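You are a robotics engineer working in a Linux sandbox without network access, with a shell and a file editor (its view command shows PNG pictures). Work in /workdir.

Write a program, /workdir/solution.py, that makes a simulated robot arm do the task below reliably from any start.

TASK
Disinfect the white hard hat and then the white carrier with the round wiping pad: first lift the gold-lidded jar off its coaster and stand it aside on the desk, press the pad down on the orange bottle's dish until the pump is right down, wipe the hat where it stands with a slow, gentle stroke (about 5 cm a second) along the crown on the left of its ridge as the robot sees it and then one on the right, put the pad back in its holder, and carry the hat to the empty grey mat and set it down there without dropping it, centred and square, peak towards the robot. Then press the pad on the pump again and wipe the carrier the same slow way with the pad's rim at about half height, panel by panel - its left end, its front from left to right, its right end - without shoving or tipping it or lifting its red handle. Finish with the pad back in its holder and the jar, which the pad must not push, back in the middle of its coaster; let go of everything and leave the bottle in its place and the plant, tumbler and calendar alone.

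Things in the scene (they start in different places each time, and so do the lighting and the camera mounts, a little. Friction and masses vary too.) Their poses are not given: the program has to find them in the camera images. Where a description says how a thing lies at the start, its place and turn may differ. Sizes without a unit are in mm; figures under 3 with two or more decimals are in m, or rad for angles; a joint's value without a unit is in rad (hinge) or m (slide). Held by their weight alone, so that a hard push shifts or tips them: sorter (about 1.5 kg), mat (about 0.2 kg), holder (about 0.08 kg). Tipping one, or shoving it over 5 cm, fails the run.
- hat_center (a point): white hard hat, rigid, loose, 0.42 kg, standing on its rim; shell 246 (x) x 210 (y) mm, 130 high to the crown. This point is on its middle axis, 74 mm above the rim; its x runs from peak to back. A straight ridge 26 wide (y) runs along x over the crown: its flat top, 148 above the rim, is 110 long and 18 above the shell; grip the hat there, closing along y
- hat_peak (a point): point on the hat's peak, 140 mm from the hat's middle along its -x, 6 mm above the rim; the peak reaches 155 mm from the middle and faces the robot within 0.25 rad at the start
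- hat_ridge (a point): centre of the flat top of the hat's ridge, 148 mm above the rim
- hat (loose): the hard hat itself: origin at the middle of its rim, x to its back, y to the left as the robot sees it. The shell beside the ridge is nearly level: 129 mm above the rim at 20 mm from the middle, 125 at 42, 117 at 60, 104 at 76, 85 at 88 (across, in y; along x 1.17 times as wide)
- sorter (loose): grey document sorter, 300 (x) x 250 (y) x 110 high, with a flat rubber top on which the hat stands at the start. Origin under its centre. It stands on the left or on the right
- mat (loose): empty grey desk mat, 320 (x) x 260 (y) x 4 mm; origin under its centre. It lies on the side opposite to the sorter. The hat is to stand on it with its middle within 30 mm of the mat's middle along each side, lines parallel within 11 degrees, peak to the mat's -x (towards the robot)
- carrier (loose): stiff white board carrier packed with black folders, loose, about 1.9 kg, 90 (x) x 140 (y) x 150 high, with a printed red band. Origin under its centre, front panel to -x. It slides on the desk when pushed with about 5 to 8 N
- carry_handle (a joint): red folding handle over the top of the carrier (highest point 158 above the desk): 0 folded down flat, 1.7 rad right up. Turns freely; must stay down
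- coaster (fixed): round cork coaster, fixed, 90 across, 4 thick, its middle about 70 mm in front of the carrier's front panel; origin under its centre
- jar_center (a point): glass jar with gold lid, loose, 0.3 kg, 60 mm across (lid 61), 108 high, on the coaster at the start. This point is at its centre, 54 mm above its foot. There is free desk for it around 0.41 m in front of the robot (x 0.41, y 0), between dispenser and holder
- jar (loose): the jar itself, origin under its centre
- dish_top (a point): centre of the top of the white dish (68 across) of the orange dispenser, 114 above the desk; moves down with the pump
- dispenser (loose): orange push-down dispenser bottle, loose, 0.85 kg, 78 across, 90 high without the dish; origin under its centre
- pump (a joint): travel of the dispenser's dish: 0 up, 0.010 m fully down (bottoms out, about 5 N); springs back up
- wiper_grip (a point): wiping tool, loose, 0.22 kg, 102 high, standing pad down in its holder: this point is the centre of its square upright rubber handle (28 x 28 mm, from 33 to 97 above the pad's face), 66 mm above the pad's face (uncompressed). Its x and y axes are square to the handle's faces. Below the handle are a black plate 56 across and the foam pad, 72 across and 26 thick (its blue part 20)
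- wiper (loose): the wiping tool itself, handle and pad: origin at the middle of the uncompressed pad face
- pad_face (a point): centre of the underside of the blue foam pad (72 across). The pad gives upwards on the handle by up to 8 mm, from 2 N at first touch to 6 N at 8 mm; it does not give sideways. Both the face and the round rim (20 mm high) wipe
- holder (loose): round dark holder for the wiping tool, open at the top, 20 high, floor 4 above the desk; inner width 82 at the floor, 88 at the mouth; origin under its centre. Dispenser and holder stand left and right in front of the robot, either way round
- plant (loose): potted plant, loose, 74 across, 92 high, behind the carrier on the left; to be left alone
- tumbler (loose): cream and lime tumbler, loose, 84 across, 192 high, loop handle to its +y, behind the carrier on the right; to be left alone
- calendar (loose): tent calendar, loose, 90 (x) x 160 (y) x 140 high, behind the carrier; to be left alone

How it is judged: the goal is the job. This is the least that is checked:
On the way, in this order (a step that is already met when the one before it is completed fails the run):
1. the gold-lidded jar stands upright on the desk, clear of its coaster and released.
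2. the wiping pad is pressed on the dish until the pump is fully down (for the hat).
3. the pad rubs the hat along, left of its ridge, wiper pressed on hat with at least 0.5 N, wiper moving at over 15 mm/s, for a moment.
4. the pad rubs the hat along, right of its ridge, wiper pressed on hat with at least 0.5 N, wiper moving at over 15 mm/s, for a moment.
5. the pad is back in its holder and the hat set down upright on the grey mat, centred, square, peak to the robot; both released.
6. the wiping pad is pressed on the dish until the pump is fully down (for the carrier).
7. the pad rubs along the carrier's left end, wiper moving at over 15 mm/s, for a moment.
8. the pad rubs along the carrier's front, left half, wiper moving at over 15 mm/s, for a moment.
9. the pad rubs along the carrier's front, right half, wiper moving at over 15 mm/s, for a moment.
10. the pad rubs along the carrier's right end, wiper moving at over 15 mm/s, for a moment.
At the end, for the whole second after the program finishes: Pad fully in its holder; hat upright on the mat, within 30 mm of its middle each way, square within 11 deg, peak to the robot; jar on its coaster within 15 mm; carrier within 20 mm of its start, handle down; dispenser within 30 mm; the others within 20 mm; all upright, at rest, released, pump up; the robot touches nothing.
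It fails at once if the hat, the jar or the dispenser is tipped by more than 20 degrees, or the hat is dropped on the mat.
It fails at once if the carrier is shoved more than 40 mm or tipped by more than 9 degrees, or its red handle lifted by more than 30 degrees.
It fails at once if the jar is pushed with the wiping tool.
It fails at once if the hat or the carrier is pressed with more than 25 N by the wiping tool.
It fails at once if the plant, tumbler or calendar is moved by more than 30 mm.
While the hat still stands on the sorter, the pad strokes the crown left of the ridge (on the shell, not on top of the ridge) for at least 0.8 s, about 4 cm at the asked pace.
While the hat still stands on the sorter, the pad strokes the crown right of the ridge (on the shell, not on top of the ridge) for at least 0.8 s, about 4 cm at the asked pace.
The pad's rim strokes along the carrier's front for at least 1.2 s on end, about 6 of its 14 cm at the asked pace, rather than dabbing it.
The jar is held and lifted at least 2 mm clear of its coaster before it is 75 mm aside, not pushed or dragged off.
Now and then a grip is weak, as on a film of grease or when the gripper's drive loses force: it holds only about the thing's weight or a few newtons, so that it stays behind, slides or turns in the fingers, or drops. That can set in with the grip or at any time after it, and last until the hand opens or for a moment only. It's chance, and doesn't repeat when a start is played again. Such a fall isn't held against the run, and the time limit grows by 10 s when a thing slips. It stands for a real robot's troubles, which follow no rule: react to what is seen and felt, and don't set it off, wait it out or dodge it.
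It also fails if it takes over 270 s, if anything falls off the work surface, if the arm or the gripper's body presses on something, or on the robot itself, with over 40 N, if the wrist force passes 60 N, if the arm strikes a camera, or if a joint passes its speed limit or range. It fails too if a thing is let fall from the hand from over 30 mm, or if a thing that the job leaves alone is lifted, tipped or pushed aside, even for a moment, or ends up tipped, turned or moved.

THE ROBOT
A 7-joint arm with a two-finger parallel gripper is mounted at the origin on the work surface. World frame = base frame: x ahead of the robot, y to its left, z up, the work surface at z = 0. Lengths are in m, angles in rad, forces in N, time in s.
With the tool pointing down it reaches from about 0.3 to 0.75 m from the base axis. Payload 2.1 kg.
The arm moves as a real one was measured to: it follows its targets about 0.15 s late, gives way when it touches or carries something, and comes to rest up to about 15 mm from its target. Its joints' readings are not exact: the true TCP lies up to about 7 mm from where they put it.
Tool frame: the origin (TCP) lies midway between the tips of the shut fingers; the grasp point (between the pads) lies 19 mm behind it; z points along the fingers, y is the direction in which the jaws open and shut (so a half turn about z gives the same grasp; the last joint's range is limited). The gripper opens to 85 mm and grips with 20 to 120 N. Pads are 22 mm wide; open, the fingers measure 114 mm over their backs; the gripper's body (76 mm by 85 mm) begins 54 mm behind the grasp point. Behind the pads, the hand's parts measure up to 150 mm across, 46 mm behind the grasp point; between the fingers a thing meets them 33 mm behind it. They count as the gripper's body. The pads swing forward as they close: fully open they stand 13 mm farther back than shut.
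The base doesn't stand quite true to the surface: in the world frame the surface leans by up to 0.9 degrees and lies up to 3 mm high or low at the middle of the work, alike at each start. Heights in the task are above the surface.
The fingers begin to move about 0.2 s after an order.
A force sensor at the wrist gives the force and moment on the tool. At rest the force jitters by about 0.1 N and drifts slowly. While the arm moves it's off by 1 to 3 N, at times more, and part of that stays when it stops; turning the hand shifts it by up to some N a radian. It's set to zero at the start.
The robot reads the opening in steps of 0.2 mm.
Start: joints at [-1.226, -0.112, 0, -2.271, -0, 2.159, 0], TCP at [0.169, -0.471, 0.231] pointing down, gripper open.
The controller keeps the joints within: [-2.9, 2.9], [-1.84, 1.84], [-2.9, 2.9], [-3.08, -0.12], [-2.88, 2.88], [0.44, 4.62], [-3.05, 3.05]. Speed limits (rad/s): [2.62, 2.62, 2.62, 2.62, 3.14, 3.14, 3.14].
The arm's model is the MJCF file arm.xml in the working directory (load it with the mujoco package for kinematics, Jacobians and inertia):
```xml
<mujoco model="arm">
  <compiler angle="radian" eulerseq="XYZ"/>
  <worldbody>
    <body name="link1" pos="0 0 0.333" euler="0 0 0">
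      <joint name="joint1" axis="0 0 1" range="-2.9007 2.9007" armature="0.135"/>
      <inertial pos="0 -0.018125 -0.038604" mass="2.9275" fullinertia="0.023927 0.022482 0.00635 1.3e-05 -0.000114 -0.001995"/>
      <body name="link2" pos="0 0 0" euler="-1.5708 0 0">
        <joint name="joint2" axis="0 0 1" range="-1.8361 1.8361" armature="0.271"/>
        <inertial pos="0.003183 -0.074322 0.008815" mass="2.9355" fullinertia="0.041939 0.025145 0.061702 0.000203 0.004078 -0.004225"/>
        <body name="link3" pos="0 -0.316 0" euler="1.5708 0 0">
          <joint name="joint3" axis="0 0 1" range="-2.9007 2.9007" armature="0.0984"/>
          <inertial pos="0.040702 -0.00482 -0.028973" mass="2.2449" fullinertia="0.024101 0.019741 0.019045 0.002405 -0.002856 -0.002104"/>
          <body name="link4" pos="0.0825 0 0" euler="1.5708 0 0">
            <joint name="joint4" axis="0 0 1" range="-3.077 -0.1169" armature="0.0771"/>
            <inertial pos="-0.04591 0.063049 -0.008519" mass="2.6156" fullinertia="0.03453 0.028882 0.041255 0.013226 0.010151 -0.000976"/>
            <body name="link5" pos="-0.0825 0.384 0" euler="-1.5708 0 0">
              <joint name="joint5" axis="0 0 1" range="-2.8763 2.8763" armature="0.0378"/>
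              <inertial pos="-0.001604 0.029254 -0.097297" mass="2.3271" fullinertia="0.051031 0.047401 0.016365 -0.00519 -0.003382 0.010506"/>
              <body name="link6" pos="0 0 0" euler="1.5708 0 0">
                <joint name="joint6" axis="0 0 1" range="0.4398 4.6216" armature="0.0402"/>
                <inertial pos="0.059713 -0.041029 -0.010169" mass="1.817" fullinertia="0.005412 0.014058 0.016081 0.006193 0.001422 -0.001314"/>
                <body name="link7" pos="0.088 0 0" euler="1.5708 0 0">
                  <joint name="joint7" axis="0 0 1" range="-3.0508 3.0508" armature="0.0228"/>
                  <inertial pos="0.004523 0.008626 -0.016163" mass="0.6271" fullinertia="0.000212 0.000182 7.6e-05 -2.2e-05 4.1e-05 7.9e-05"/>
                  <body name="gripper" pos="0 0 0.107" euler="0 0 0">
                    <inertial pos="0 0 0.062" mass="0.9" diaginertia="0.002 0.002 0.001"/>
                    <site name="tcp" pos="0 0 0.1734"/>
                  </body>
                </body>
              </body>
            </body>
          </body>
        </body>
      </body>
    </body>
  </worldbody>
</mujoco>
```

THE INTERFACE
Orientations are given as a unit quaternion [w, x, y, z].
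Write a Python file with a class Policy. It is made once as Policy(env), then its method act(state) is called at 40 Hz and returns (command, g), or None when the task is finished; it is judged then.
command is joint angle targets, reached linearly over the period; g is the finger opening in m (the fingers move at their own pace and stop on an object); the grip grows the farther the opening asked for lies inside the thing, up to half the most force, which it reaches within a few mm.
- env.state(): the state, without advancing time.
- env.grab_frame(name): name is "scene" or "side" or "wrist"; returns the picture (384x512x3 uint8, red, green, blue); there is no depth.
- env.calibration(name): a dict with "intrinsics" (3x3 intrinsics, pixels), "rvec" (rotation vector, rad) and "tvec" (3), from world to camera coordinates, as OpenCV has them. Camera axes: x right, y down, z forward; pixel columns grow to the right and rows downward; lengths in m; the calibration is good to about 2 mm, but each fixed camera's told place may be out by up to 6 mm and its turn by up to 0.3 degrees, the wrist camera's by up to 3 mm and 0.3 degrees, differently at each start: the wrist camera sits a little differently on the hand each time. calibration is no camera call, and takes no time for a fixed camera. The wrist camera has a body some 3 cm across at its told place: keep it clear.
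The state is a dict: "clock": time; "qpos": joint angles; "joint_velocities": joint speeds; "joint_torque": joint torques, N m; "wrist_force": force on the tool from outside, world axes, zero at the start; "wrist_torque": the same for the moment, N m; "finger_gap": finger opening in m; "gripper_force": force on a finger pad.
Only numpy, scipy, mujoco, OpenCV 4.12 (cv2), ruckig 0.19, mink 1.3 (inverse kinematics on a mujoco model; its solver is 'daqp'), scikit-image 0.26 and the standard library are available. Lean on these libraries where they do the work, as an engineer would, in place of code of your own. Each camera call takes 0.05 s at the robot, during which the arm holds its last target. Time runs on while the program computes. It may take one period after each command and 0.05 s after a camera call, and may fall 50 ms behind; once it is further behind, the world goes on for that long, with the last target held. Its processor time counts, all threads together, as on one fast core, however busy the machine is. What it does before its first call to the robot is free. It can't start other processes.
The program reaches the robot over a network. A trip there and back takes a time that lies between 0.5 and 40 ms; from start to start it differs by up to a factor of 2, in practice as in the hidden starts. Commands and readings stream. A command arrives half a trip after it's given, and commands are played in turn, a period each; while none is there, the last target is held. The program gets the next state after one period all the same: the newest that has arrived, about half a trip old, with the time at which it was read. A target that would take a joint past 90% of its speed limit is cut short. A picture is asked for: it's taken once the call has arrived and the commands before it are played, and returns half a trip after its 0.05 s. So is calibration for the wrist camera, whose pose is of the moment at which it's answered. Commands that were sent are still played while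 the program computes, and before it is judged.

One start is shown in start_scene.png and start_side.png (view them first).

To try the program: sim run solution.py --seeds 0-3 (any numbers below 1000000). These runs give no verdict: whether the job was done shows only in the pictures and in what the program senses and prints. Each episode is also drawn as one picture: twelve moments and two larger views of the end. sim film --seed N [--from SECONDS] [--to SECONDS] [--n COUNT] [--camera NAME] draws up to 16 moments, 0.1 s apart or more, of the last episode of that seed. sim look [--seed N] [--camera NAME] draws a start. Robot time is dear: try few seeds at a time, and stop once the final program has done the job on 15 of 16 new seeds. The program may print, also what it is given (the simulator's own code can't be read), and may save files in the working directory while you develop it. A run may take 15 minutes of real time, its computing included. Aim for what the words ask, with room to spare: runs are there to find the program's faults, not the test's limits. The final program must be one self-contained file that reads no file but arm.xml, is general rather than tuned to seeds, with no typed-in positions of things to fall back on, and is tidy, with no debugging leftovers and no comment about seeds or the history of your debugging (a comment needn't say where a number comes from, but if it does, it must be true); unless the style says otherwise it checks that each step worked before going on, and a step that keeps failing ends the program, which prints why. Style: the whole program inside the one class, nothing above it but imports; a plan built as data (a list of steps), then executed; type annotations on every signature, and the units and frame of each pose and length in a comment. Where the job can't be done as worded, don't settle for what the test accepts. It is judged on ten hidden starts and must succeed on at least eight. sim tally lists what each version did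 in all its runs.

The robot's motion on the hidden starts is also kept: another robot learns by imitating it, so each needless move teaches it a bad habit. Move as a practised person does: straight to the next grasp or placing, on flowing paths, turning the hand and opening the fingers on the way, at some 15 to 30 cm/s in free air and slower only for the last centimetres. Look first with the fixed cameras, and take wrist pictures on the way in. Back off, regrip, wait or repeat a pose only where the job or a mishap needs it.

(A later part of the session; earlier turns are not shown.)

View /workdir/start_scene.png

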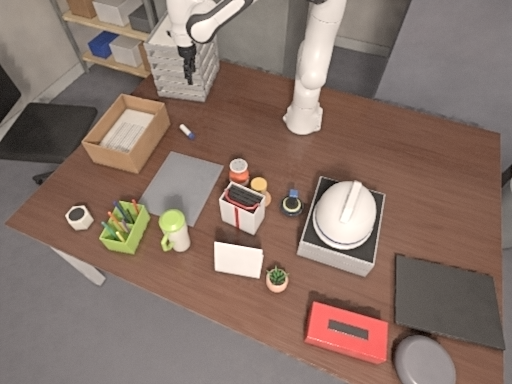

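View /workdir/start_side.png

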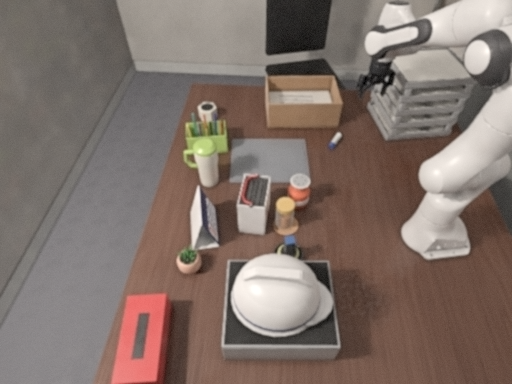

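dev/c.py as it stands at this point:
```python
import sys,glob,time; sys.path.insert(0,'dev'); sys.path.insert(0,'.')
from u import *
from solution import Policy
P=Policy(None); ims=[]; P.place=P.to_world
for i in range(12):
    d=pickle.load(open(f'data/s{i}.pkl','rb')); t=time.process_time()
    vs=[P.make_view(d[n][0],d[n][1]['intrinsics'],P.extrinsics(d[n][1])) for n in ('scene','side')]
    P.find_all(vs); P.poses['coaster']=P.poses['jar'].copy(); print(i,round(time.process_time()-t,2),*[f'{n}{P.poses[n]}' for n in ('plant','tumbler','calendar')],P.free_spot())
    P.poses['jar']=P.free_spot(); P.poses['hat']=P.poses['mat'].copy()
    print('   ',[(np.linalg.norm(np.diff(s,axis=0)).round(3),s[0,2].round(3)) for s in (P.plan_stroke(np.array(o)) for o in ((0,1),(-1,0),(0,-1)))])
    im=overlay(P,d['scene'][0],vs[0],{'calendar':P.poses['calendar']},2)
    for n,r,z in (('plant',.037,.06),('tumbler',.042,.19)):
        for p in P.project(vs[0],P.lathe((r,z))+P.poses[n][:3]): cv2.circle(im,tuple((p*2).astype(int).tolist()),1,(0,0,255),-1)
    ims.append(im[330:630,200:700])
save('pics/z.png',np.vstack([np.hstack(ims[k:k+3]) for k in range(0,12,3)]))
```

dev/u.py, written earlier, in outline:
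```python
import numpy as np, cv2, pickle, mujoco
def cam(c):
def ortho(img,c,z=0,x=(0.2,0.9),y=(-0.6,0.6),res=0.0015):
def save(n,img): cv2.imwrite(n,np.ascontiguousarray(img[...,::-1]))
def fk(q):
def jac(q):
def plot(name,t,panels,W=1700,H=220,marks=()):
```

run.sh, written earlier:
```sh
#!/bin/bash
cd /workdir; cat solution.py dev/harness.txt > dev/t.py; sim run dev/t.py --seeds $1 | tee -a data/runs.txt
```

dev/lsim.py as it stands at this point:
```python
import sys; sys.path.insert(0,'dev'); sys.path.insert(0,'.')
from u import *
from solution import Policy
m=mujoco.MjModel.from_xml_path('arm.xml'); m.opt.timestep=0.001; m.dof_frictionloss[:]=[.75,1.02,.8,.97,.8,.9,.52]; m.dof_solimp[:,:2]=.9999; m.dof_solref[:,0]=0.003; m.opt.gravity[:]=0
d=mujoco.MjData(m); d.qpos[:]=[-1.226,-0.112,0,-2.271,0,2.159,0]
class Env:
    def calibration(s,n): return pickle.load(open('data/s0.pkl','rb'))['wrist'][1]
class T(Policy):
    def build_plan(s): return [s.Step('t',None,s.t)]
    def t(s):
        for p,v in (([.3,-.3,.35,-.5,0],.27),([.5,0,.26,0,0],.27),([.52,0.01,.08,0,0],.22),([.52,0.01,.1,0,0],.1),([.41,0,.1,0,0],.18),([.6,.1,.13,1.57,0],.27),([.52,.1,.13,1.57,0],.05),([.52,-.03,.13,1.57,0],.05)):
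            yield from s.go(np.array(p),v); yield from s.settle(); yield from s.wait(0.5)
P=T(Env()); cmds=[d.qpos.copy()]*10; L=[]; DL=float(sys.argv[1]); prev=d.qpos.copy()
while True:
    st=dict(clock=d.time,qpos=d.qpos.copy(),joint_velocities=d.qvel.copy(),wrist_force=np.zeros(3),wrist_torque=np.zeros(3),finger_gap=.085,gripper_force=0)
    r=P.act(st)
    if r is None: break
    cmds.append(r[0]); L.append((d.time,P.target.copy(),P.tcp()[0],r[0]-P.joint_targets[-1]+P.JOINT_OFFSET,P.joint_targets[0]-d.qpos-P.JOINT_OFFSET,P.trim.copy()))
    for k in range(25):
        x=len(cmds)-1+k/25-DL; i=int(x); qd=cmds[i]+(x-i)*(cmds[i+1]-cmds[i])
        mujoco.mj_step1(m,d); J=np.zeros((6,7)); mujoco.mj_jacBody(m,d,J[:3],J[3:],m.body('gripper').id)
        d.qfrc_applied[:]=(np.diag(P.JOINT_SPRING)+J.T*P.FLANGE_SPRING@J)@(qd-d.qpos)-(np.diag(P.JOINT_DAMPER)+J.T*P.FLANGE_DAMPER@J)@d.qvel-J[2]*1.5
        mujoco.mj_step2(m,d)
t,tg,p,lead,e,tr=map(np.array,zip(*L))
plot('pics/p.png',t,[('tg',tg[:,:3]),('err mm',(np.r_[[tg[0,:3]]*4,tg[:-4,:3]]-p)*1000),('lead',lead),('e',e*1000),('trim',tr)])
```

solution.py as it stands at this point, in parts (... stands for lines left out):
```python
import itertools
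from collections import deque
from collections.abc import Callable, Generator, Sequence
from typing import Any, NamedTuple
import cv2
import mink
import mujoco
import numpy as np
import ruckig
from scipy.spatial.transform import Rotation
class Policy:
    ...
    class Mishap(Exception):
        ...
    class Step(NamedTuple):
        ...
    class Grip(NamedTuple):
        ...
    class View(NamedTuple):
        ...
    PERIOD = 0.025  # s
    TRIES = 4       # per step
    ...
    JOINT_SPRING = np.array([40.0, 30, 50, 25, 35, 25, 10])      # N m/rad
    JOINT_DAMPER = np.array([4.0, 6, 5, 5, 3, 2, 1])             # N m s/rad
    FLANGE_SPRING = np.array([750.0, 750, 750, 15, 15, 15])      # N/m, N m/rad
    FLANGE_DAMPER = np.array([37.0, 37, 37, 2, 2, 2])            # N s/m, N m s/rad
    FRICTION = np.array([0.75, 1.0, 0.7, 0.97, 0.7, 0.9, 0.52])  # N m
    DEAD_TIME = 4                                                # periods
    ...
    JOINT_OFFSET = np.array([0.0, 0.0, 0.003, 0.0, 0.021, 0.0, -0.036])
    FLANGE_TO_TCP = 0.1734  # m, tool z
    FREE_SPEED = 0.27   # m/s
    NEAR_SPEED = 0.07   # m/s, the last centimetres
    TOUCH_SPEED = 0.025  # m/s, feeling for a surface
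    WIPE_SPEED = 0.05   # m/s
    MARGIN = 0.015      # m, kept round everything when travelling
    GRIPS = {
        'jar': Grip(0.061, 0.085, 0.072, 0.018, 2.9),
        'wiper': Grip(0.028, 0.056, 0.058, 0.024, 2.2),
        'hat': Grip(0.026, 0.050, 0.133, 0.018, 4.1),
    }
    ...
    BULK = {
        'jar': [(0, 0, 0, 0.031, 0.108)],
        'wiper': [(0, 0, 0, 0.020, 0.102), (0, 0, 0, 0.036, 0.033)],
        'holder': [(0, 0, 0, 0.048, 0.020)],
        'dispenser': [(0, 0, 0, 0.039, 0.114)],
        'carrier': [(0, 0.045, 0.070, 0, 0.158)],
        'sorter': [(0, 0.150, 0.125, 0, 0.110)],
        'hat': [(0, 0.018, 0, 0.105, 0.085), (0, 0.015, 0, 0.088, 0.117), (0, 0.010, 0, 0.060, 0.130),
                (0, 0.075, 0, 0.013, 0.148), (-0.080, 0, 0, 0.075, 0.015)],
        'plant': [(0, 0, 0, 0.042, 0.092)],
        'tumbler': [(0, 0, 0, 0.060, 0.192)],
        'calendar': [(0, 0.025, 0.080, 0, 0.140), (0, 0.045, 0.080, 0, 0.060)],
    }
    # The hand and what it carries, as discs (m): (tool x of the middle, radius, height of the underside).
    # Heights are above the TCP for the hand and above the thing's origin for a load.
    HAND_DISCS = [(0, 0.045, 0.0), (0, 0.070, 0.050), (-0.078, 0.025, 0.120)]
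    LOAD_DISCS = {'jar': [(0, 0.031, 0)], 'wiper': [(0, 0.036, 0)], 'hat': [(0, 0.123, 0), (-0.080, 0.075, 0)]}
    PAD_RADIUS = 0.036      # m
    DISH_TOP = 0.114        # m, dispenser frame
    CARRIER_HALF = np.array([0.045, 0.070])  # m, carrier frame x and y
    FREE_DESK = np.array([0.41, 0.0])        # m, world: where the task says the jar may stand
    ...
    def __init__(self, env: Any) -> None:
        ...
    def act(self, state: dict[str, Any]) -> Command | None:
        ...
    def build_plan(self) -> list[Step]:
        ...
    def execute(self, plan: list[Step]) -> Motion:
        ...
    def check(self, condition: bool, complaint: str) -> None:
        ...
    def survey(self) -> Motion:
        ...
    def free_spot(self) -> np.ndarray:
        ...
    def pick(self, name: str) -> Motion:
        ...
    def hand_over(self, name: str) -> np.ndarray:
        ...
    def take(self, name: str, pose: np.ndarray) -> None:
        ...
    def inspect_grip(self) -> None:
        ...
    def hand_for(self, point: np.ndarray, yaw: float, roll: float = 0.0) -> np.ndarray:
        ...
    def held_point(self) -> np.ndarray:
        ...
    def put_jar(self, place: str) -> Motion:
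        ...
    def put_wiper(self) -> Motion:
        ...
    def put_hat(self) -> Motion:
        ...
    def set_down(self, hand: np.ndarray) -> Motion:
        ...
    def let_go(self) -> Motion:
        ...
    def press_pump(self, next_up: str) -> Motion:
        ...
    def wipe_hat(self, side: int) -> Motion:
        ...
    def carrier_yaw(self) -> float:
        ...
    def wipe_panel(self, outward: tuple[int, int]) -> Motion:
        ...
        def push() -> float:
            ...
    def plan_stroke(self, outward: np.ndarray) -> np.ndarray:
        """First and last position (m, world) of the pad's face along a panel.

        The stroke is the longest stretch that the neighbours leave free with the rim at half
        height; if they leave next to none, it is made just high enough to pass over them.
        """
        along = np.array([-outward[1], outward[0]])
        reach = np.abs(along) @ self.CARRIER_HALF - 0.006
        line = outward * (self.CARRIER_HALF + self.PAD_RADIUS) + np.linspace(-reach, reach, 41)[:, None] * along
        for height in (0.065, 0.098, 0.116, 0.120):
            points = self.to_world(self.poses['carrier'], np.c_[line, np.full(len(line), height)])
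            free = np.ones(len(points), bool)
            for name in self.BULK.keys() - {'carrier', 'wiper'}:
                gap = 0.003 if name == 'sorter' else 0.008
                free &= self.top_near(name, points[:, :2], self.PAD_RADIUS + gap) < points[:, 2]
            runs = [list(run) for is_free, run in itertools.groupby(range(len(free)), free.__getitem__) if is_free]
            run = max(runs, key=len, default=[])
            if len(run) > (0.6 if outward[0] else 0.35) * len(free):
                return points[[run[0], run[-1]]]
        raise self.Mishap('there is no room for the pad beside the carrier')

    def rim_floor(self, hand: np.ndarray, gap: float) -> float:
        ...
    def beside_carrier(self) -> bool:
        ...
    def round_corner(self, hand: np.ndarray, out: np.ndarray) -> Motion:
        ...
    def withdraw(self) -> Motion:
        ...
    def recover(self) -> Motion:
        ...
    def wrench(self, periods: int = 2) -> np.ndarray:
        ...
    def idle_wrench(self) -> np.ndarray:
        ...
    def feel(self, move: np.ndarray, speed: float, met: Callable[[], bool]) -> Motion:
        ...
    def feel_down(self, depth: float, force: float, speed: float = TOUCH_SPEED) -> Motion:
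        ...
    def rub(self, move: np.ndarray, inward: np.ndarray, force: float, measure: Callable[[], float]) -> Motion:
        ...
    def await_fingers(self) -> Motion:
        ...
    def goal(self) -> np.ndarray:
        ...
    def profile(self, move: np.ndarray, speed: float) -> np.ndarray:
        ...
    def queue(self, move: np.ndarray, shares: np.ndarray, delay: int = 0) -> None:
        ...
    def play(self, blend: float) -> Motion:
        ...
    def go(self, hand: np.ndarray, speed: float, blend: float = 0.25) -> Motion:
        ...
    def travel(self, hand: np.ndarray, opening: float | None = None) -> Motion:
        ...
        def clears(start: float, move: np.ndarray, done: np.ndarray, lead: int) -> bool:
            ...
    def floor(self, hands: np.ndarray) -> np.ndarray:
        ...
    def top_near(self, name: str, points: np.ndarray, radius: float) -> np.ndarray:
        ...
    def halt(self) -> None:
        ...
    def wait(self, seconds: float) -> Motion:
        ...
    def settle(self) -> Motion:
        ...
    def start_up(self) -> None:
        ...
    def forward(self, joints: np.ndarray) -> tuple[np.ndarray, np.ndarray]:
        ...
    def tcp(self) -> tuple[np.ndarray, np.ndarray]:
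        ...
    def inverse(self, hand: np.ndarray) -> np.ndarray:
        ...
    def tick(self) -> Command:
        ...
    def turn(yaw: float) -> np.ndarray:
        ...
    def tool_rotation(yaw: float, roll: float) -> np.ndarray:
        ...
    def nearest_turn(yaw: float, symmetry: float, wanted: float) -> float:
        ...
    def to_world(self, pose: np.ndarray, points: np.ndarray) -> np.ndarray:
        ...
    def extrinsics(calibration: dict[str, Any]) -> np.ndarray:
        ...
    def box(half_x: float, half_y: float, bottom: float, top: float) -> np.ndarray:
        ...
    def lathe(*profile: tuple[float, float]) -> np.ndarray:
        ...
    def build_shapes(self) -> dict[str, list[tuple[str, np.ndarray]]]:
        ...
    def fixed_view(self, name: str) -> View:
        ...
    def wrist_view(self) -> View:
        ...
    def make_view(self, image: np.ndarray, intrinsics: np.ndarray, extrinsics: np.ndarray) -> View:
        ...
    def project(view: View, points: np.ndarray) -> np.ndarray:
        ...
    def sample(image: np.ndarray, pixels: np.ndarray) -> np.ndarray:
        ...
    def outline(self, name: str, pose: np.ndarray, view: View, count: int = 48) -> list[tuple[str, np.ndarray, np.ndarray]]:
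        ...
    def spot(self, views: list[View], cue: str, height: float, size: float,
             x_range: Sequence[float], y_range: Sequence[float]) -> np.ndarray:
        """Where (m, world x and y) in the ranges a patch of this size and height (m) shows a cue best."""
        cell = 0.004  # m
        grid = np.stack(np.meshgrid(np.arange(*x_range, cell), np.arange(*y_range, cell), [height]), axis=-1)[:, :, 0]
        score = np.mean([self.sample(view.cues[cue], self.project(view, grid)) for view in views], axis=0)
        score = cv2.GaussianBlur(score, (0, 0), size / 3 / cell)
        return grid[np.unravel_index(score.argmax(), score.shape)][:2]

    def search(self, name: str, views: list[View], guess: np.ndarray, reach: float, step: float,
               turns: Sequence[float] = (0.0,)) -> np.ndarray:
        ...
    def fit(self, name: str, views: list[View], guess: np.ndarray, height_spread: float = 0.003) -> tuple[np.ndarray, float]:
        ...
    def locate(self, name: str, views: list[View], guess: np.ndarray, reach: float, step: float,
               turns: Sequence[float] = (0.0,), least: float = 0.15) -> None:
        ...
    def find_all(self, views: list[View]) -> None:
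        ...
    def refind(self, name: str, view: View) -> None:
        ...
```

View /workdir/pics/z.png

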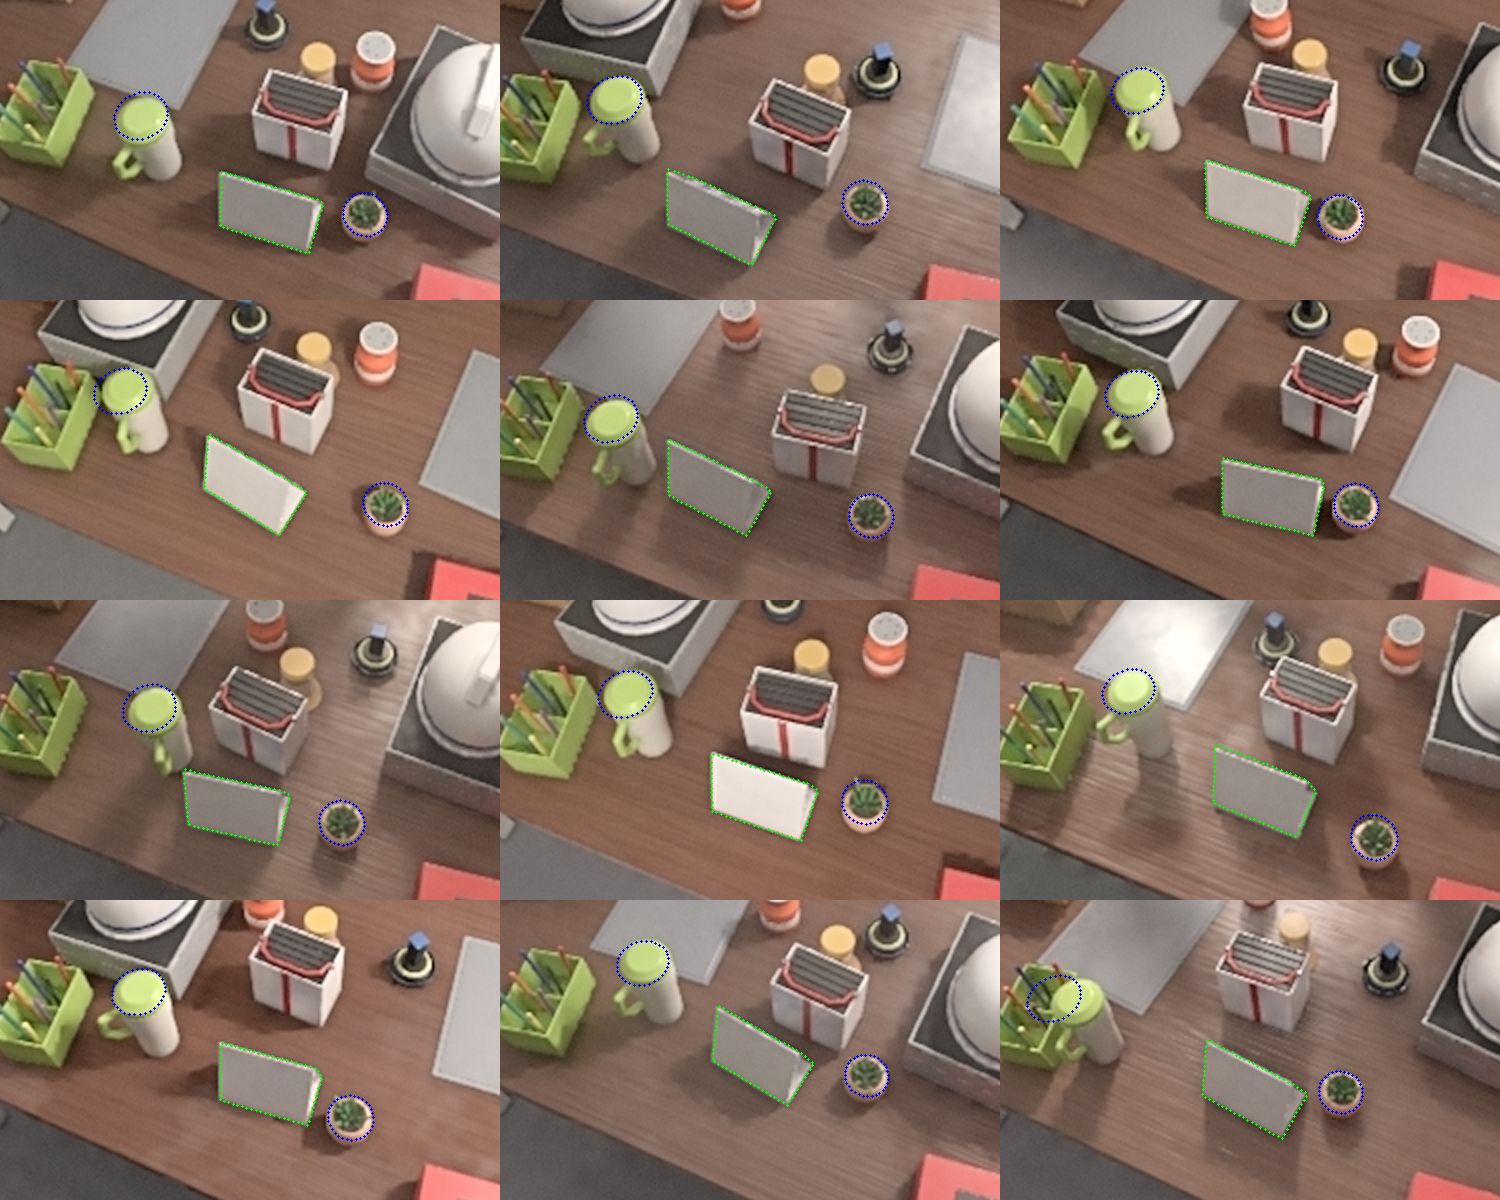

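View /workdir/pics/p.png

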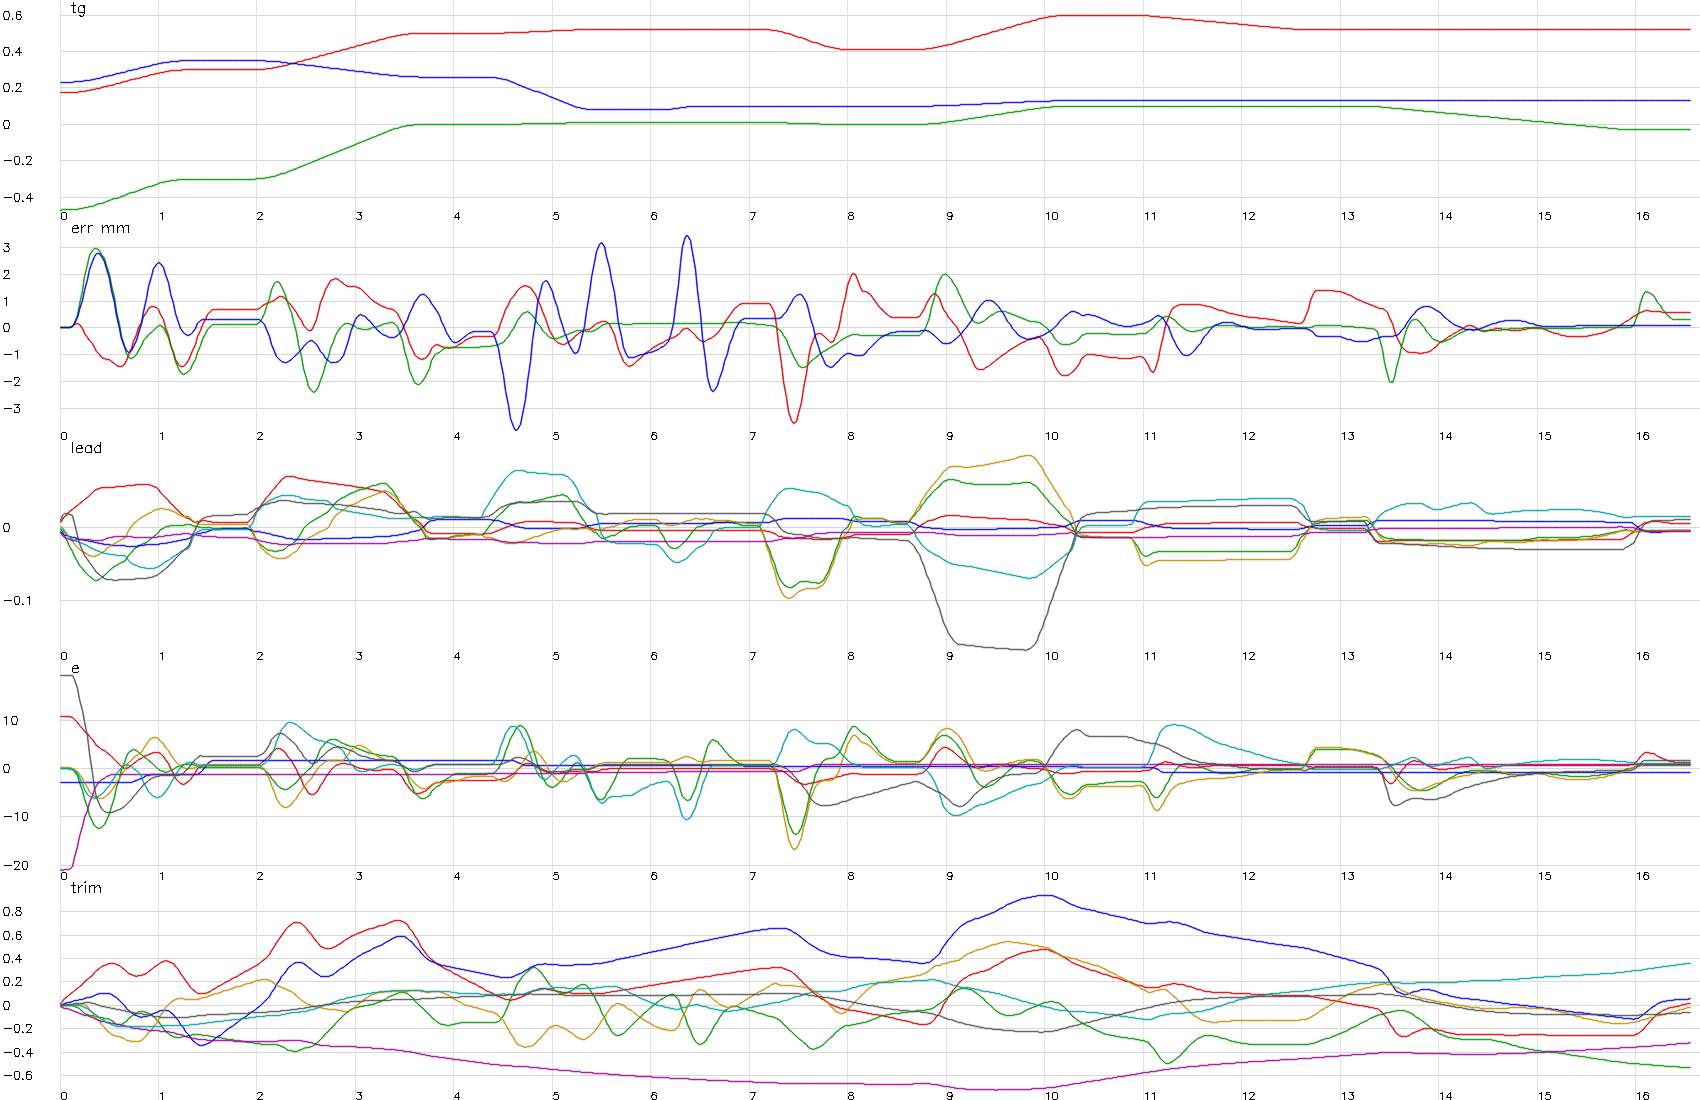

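```bash
cd /workdir; python - <<'E'
s=open('solution.py').read()
s=s.replace("""        score = np.mean([self.sample(view.cues[cue], self.project(view, grid)) for view in views], axis=0)
        score = cv2.GaussianBlur(score,""","""        seen = np.array([self.sample(view.cues[cue], self.project(view, grid)) for view in views])
        score = cv2.GaussianBlur(seen.min(axis=0) + 0.2 * seen.max(axis=0),""")
s=s.replace("self.CARRIER_HALF - 0.006","self.CARRIER_HALF - 0.004").replace("(0.6 if outward[0] else 0.35)","(0.6 if outward[0] else 0.28)").replace("(0, 0, 0, 0.042, 0.092)","(0, 0, 0, 0.039, 0.092)")
open('solution.py','w').write(s)
E
python dev/c.py | sed 's/np.float64//g'; dev/run.sh 2
cat > dev/pl.py <<'E'
import sys,glob,os; sys.path.insert(0,'dev'); sys.path.insert(0,'.')
from u import *
from solution import Policy
f=f'data/r_{sys.argv[1]}.pkl'; d=pickle.load(open(f,'rb')); log=d['log']
t0,t1=(float(x) for x in sys.argv[2:4]) if len(sys.argv)>2 else (0,999)
if len(sys.argv)<3:
  for n in d['notes']: print(round(n[0],2),*[x*1000 if isinstance(x,np.ndarray) else round(x,2) if isinstance(x,float) else x for x in n[1:]])
t=np.array([l[0]['clock'] for l in log]); p=np.array([fk(l[0]['qpos']+Policy.JOINT_OFFSET)[0] for l in log]); tg=np.array([l[2] for l in log])
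m=(t>t0)&(t<t1); g=lambda k: np.array([l[0][k] for l in log])
e=(np.r_[[tg[0,:3]]*4,tg[:-4,:3]]-p)*1000
plot('pics/p.png',t[m],[(a,b[m]) for a,b in [('tcp',p),('err mm',e),('speed,touch',np.c_[np.linalg.norm(np.gradient(p,t,axis=0),axis=1),[0.1*l[3] for l in log]]),('F',g('wrist_force')),('T',g('wrist_torque')),('gap,gf/1000',np.c_[g('finger_gap'),g('gripper_force')/1000,[l[1][1] for l in log]])]],W=1900,H=250)
ims=[p['img'].copy() for p in d['pics'] if t0<=p['st']['clock']<t1]
for im,p in zip(ims,[p for p in d['pics'] if t0<=p['st']['clock']<t1]): cv2.putText(im,f"{p['st']['clock']:.1f} {p['held']}",(5,20),0,0.7,(255,255,0),2)
while len(ims)%4 or not ims: ims.append(np.zeros((384,512,3),'u1'))
save('pics/w.png',np.vstack([np.hstack(ims[k:k+4]) for k in range(0,len(ims),4)]))
E
```

```text
0 0.22 plant[0.768 0.188 0.    0.   ] tumbler[ 0.804 -0.186  0.     0.   ] calendar[0.815 0.039 0.009 0.107] [0.41  0.    0.004 0.   ]
    [((0.082), (0.118)), ((0.132), (0.067)), ((0.082), (0.067))]
1 0.1 plant[0.756 0.18  0.    0.   ] tumbler[ 0.78  -0.234  0.     0.   ] calendar[ 0.848 -0.043  0.    -0.091] [ 0.41   0.    -0.002  0.   ]
    [((0.029), (0.064)), ((0.132), (0.064)), ((0.082), (0.064))]
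2 0.09 plant[0.804 0.14  0.    0.   ] tumbler[ 0.776 -0.23   0.     0.   ] calendar[ 0.831 -0.002  0.019  0.077] [0.41  0.    0.008 0.   ]
    [((0.082), (0.071)), ((0.132), (0.071)), ((0.082), (0.071))]
3 0.09 plant[0.764 0.2   0.    0.   ] tumbler[ 0.784 -0.258  0.     0.   ] calendar[ 0.801 -0.027  0.005 -0.166] [ 0.4   -0.01   0.002  0.   ]
    [((0.082), (0.069)), ((0.132), (0.069)), ((0.082), (0.069))]
4 0.1 plant[0.76  0.204 0.    0.   ] tumbler[ 0.808 -0.222  0.     0.   ] calendar[ 0.797 -0.06   0.008 -0.104] [0.41  0.    0.003 0.   ]
    [((0.061), (0.069)), ((0.132), (0.069)), ((0.082), (0.069))]
5 0.1 plant[0.768 0.16  0.    0.   ] tumbler[ 0.784 -0.23   0.     0.   ] calendar[0.799 0.02  0.006 0.187] [ 0.365  0.04  -0.     0.   ]
    [((0.082), (0.067)), ((0.132), (0.067)), ((0.082), (0.067))]
6 0.1 plant[0.804 0.156 0.    0.   ] tumbler[ 0.78  -0.178  0.     0.   ] calendar[ 0.829 -0.02   0.002  0.145] [ 0.405 -0.005  0.003  0.   ]
    [((0.082), (0.064)), ((0.132), (0.064)), ((0.047), (0.064))]
7 0.1 plant[0.756 0.156 0.    0.   ] tumbler[ 0.768 -0.242  0.     0.   ] calendar[ 0.798 -0.008  0.01   0.052] [ 0.4   -0.02   0.007  0.   ]
    [((0.08), (0.072)), ((0.132), (0.072)), ((0.082), (0.072))]
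8 0.1 plant[0.792 0.188 0.    0.   ] tumbler[ 0.756 -0.25   0.     0.   ] calendar[ 0.773 -0.019 -0.005 -0.025] [ 0.395 -0.015 -0.003  0.   ]
    [((0.082), (0.06)), ((0.132), (0.06)), ((0.082), (0.06))]
9 0.1 plant[0.788 0.168 0.    0.   ] tumbler[ 0.772 -0.206  0.     0.   ] calendar[0.775 0.02  0.005 0.124] [ 0.365  0.    -0.     0.   ]
    [((0.082), (0.063)), ((0.132), (0.063)), ((0.082), (0.063))]
10 0.1 plant[0.732 0.176 0.    0.   ] tumbler[ 0.74  -0.222  0.     0.   ] calendar[ 0.758 -0.011 -0.    -0.143] [ 0.39  -0.005  0.007  0.   ]
    [((0.049), (0.063)), ((0.132), (0.063)), ((0.082), (0.063))]
11 0.1 plant[0.736 0.14  0.    0.   ] tumbler[ 0.82 -0.33  0.    0.  ] calendar[ 0.785 -0.002  0.017 -0.081] [0.405 0.005 0.005 0.   ]
    [((0.082), (0.073)), ((0.132), (0.073)), ((0.082), (0.073))]
seed 2: ran (27.31 s, 0.11 s of it while the program computed)
  peaks (forces smoothed over 0.04 s; joint_speed as a share of its limit): {'wrist_N': 11.73, 'joint_speed': 0.54}
  printed:
    24.3 s, wipe the hat right of its ridge: the pad did not meet the hat
    24.9 s, wipe the hat right of its ridge: no recovery
    25.4 s, wipe the hat right of its ridge: no recovery
    26.0 s, wipe the hat right of its ridge: no recovery
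    Giving up: could not wipe the hat right of its ridge.
    log 582964
seed 2 drawn, picture: /workdir/pics/film_15_2.png
1 run
```

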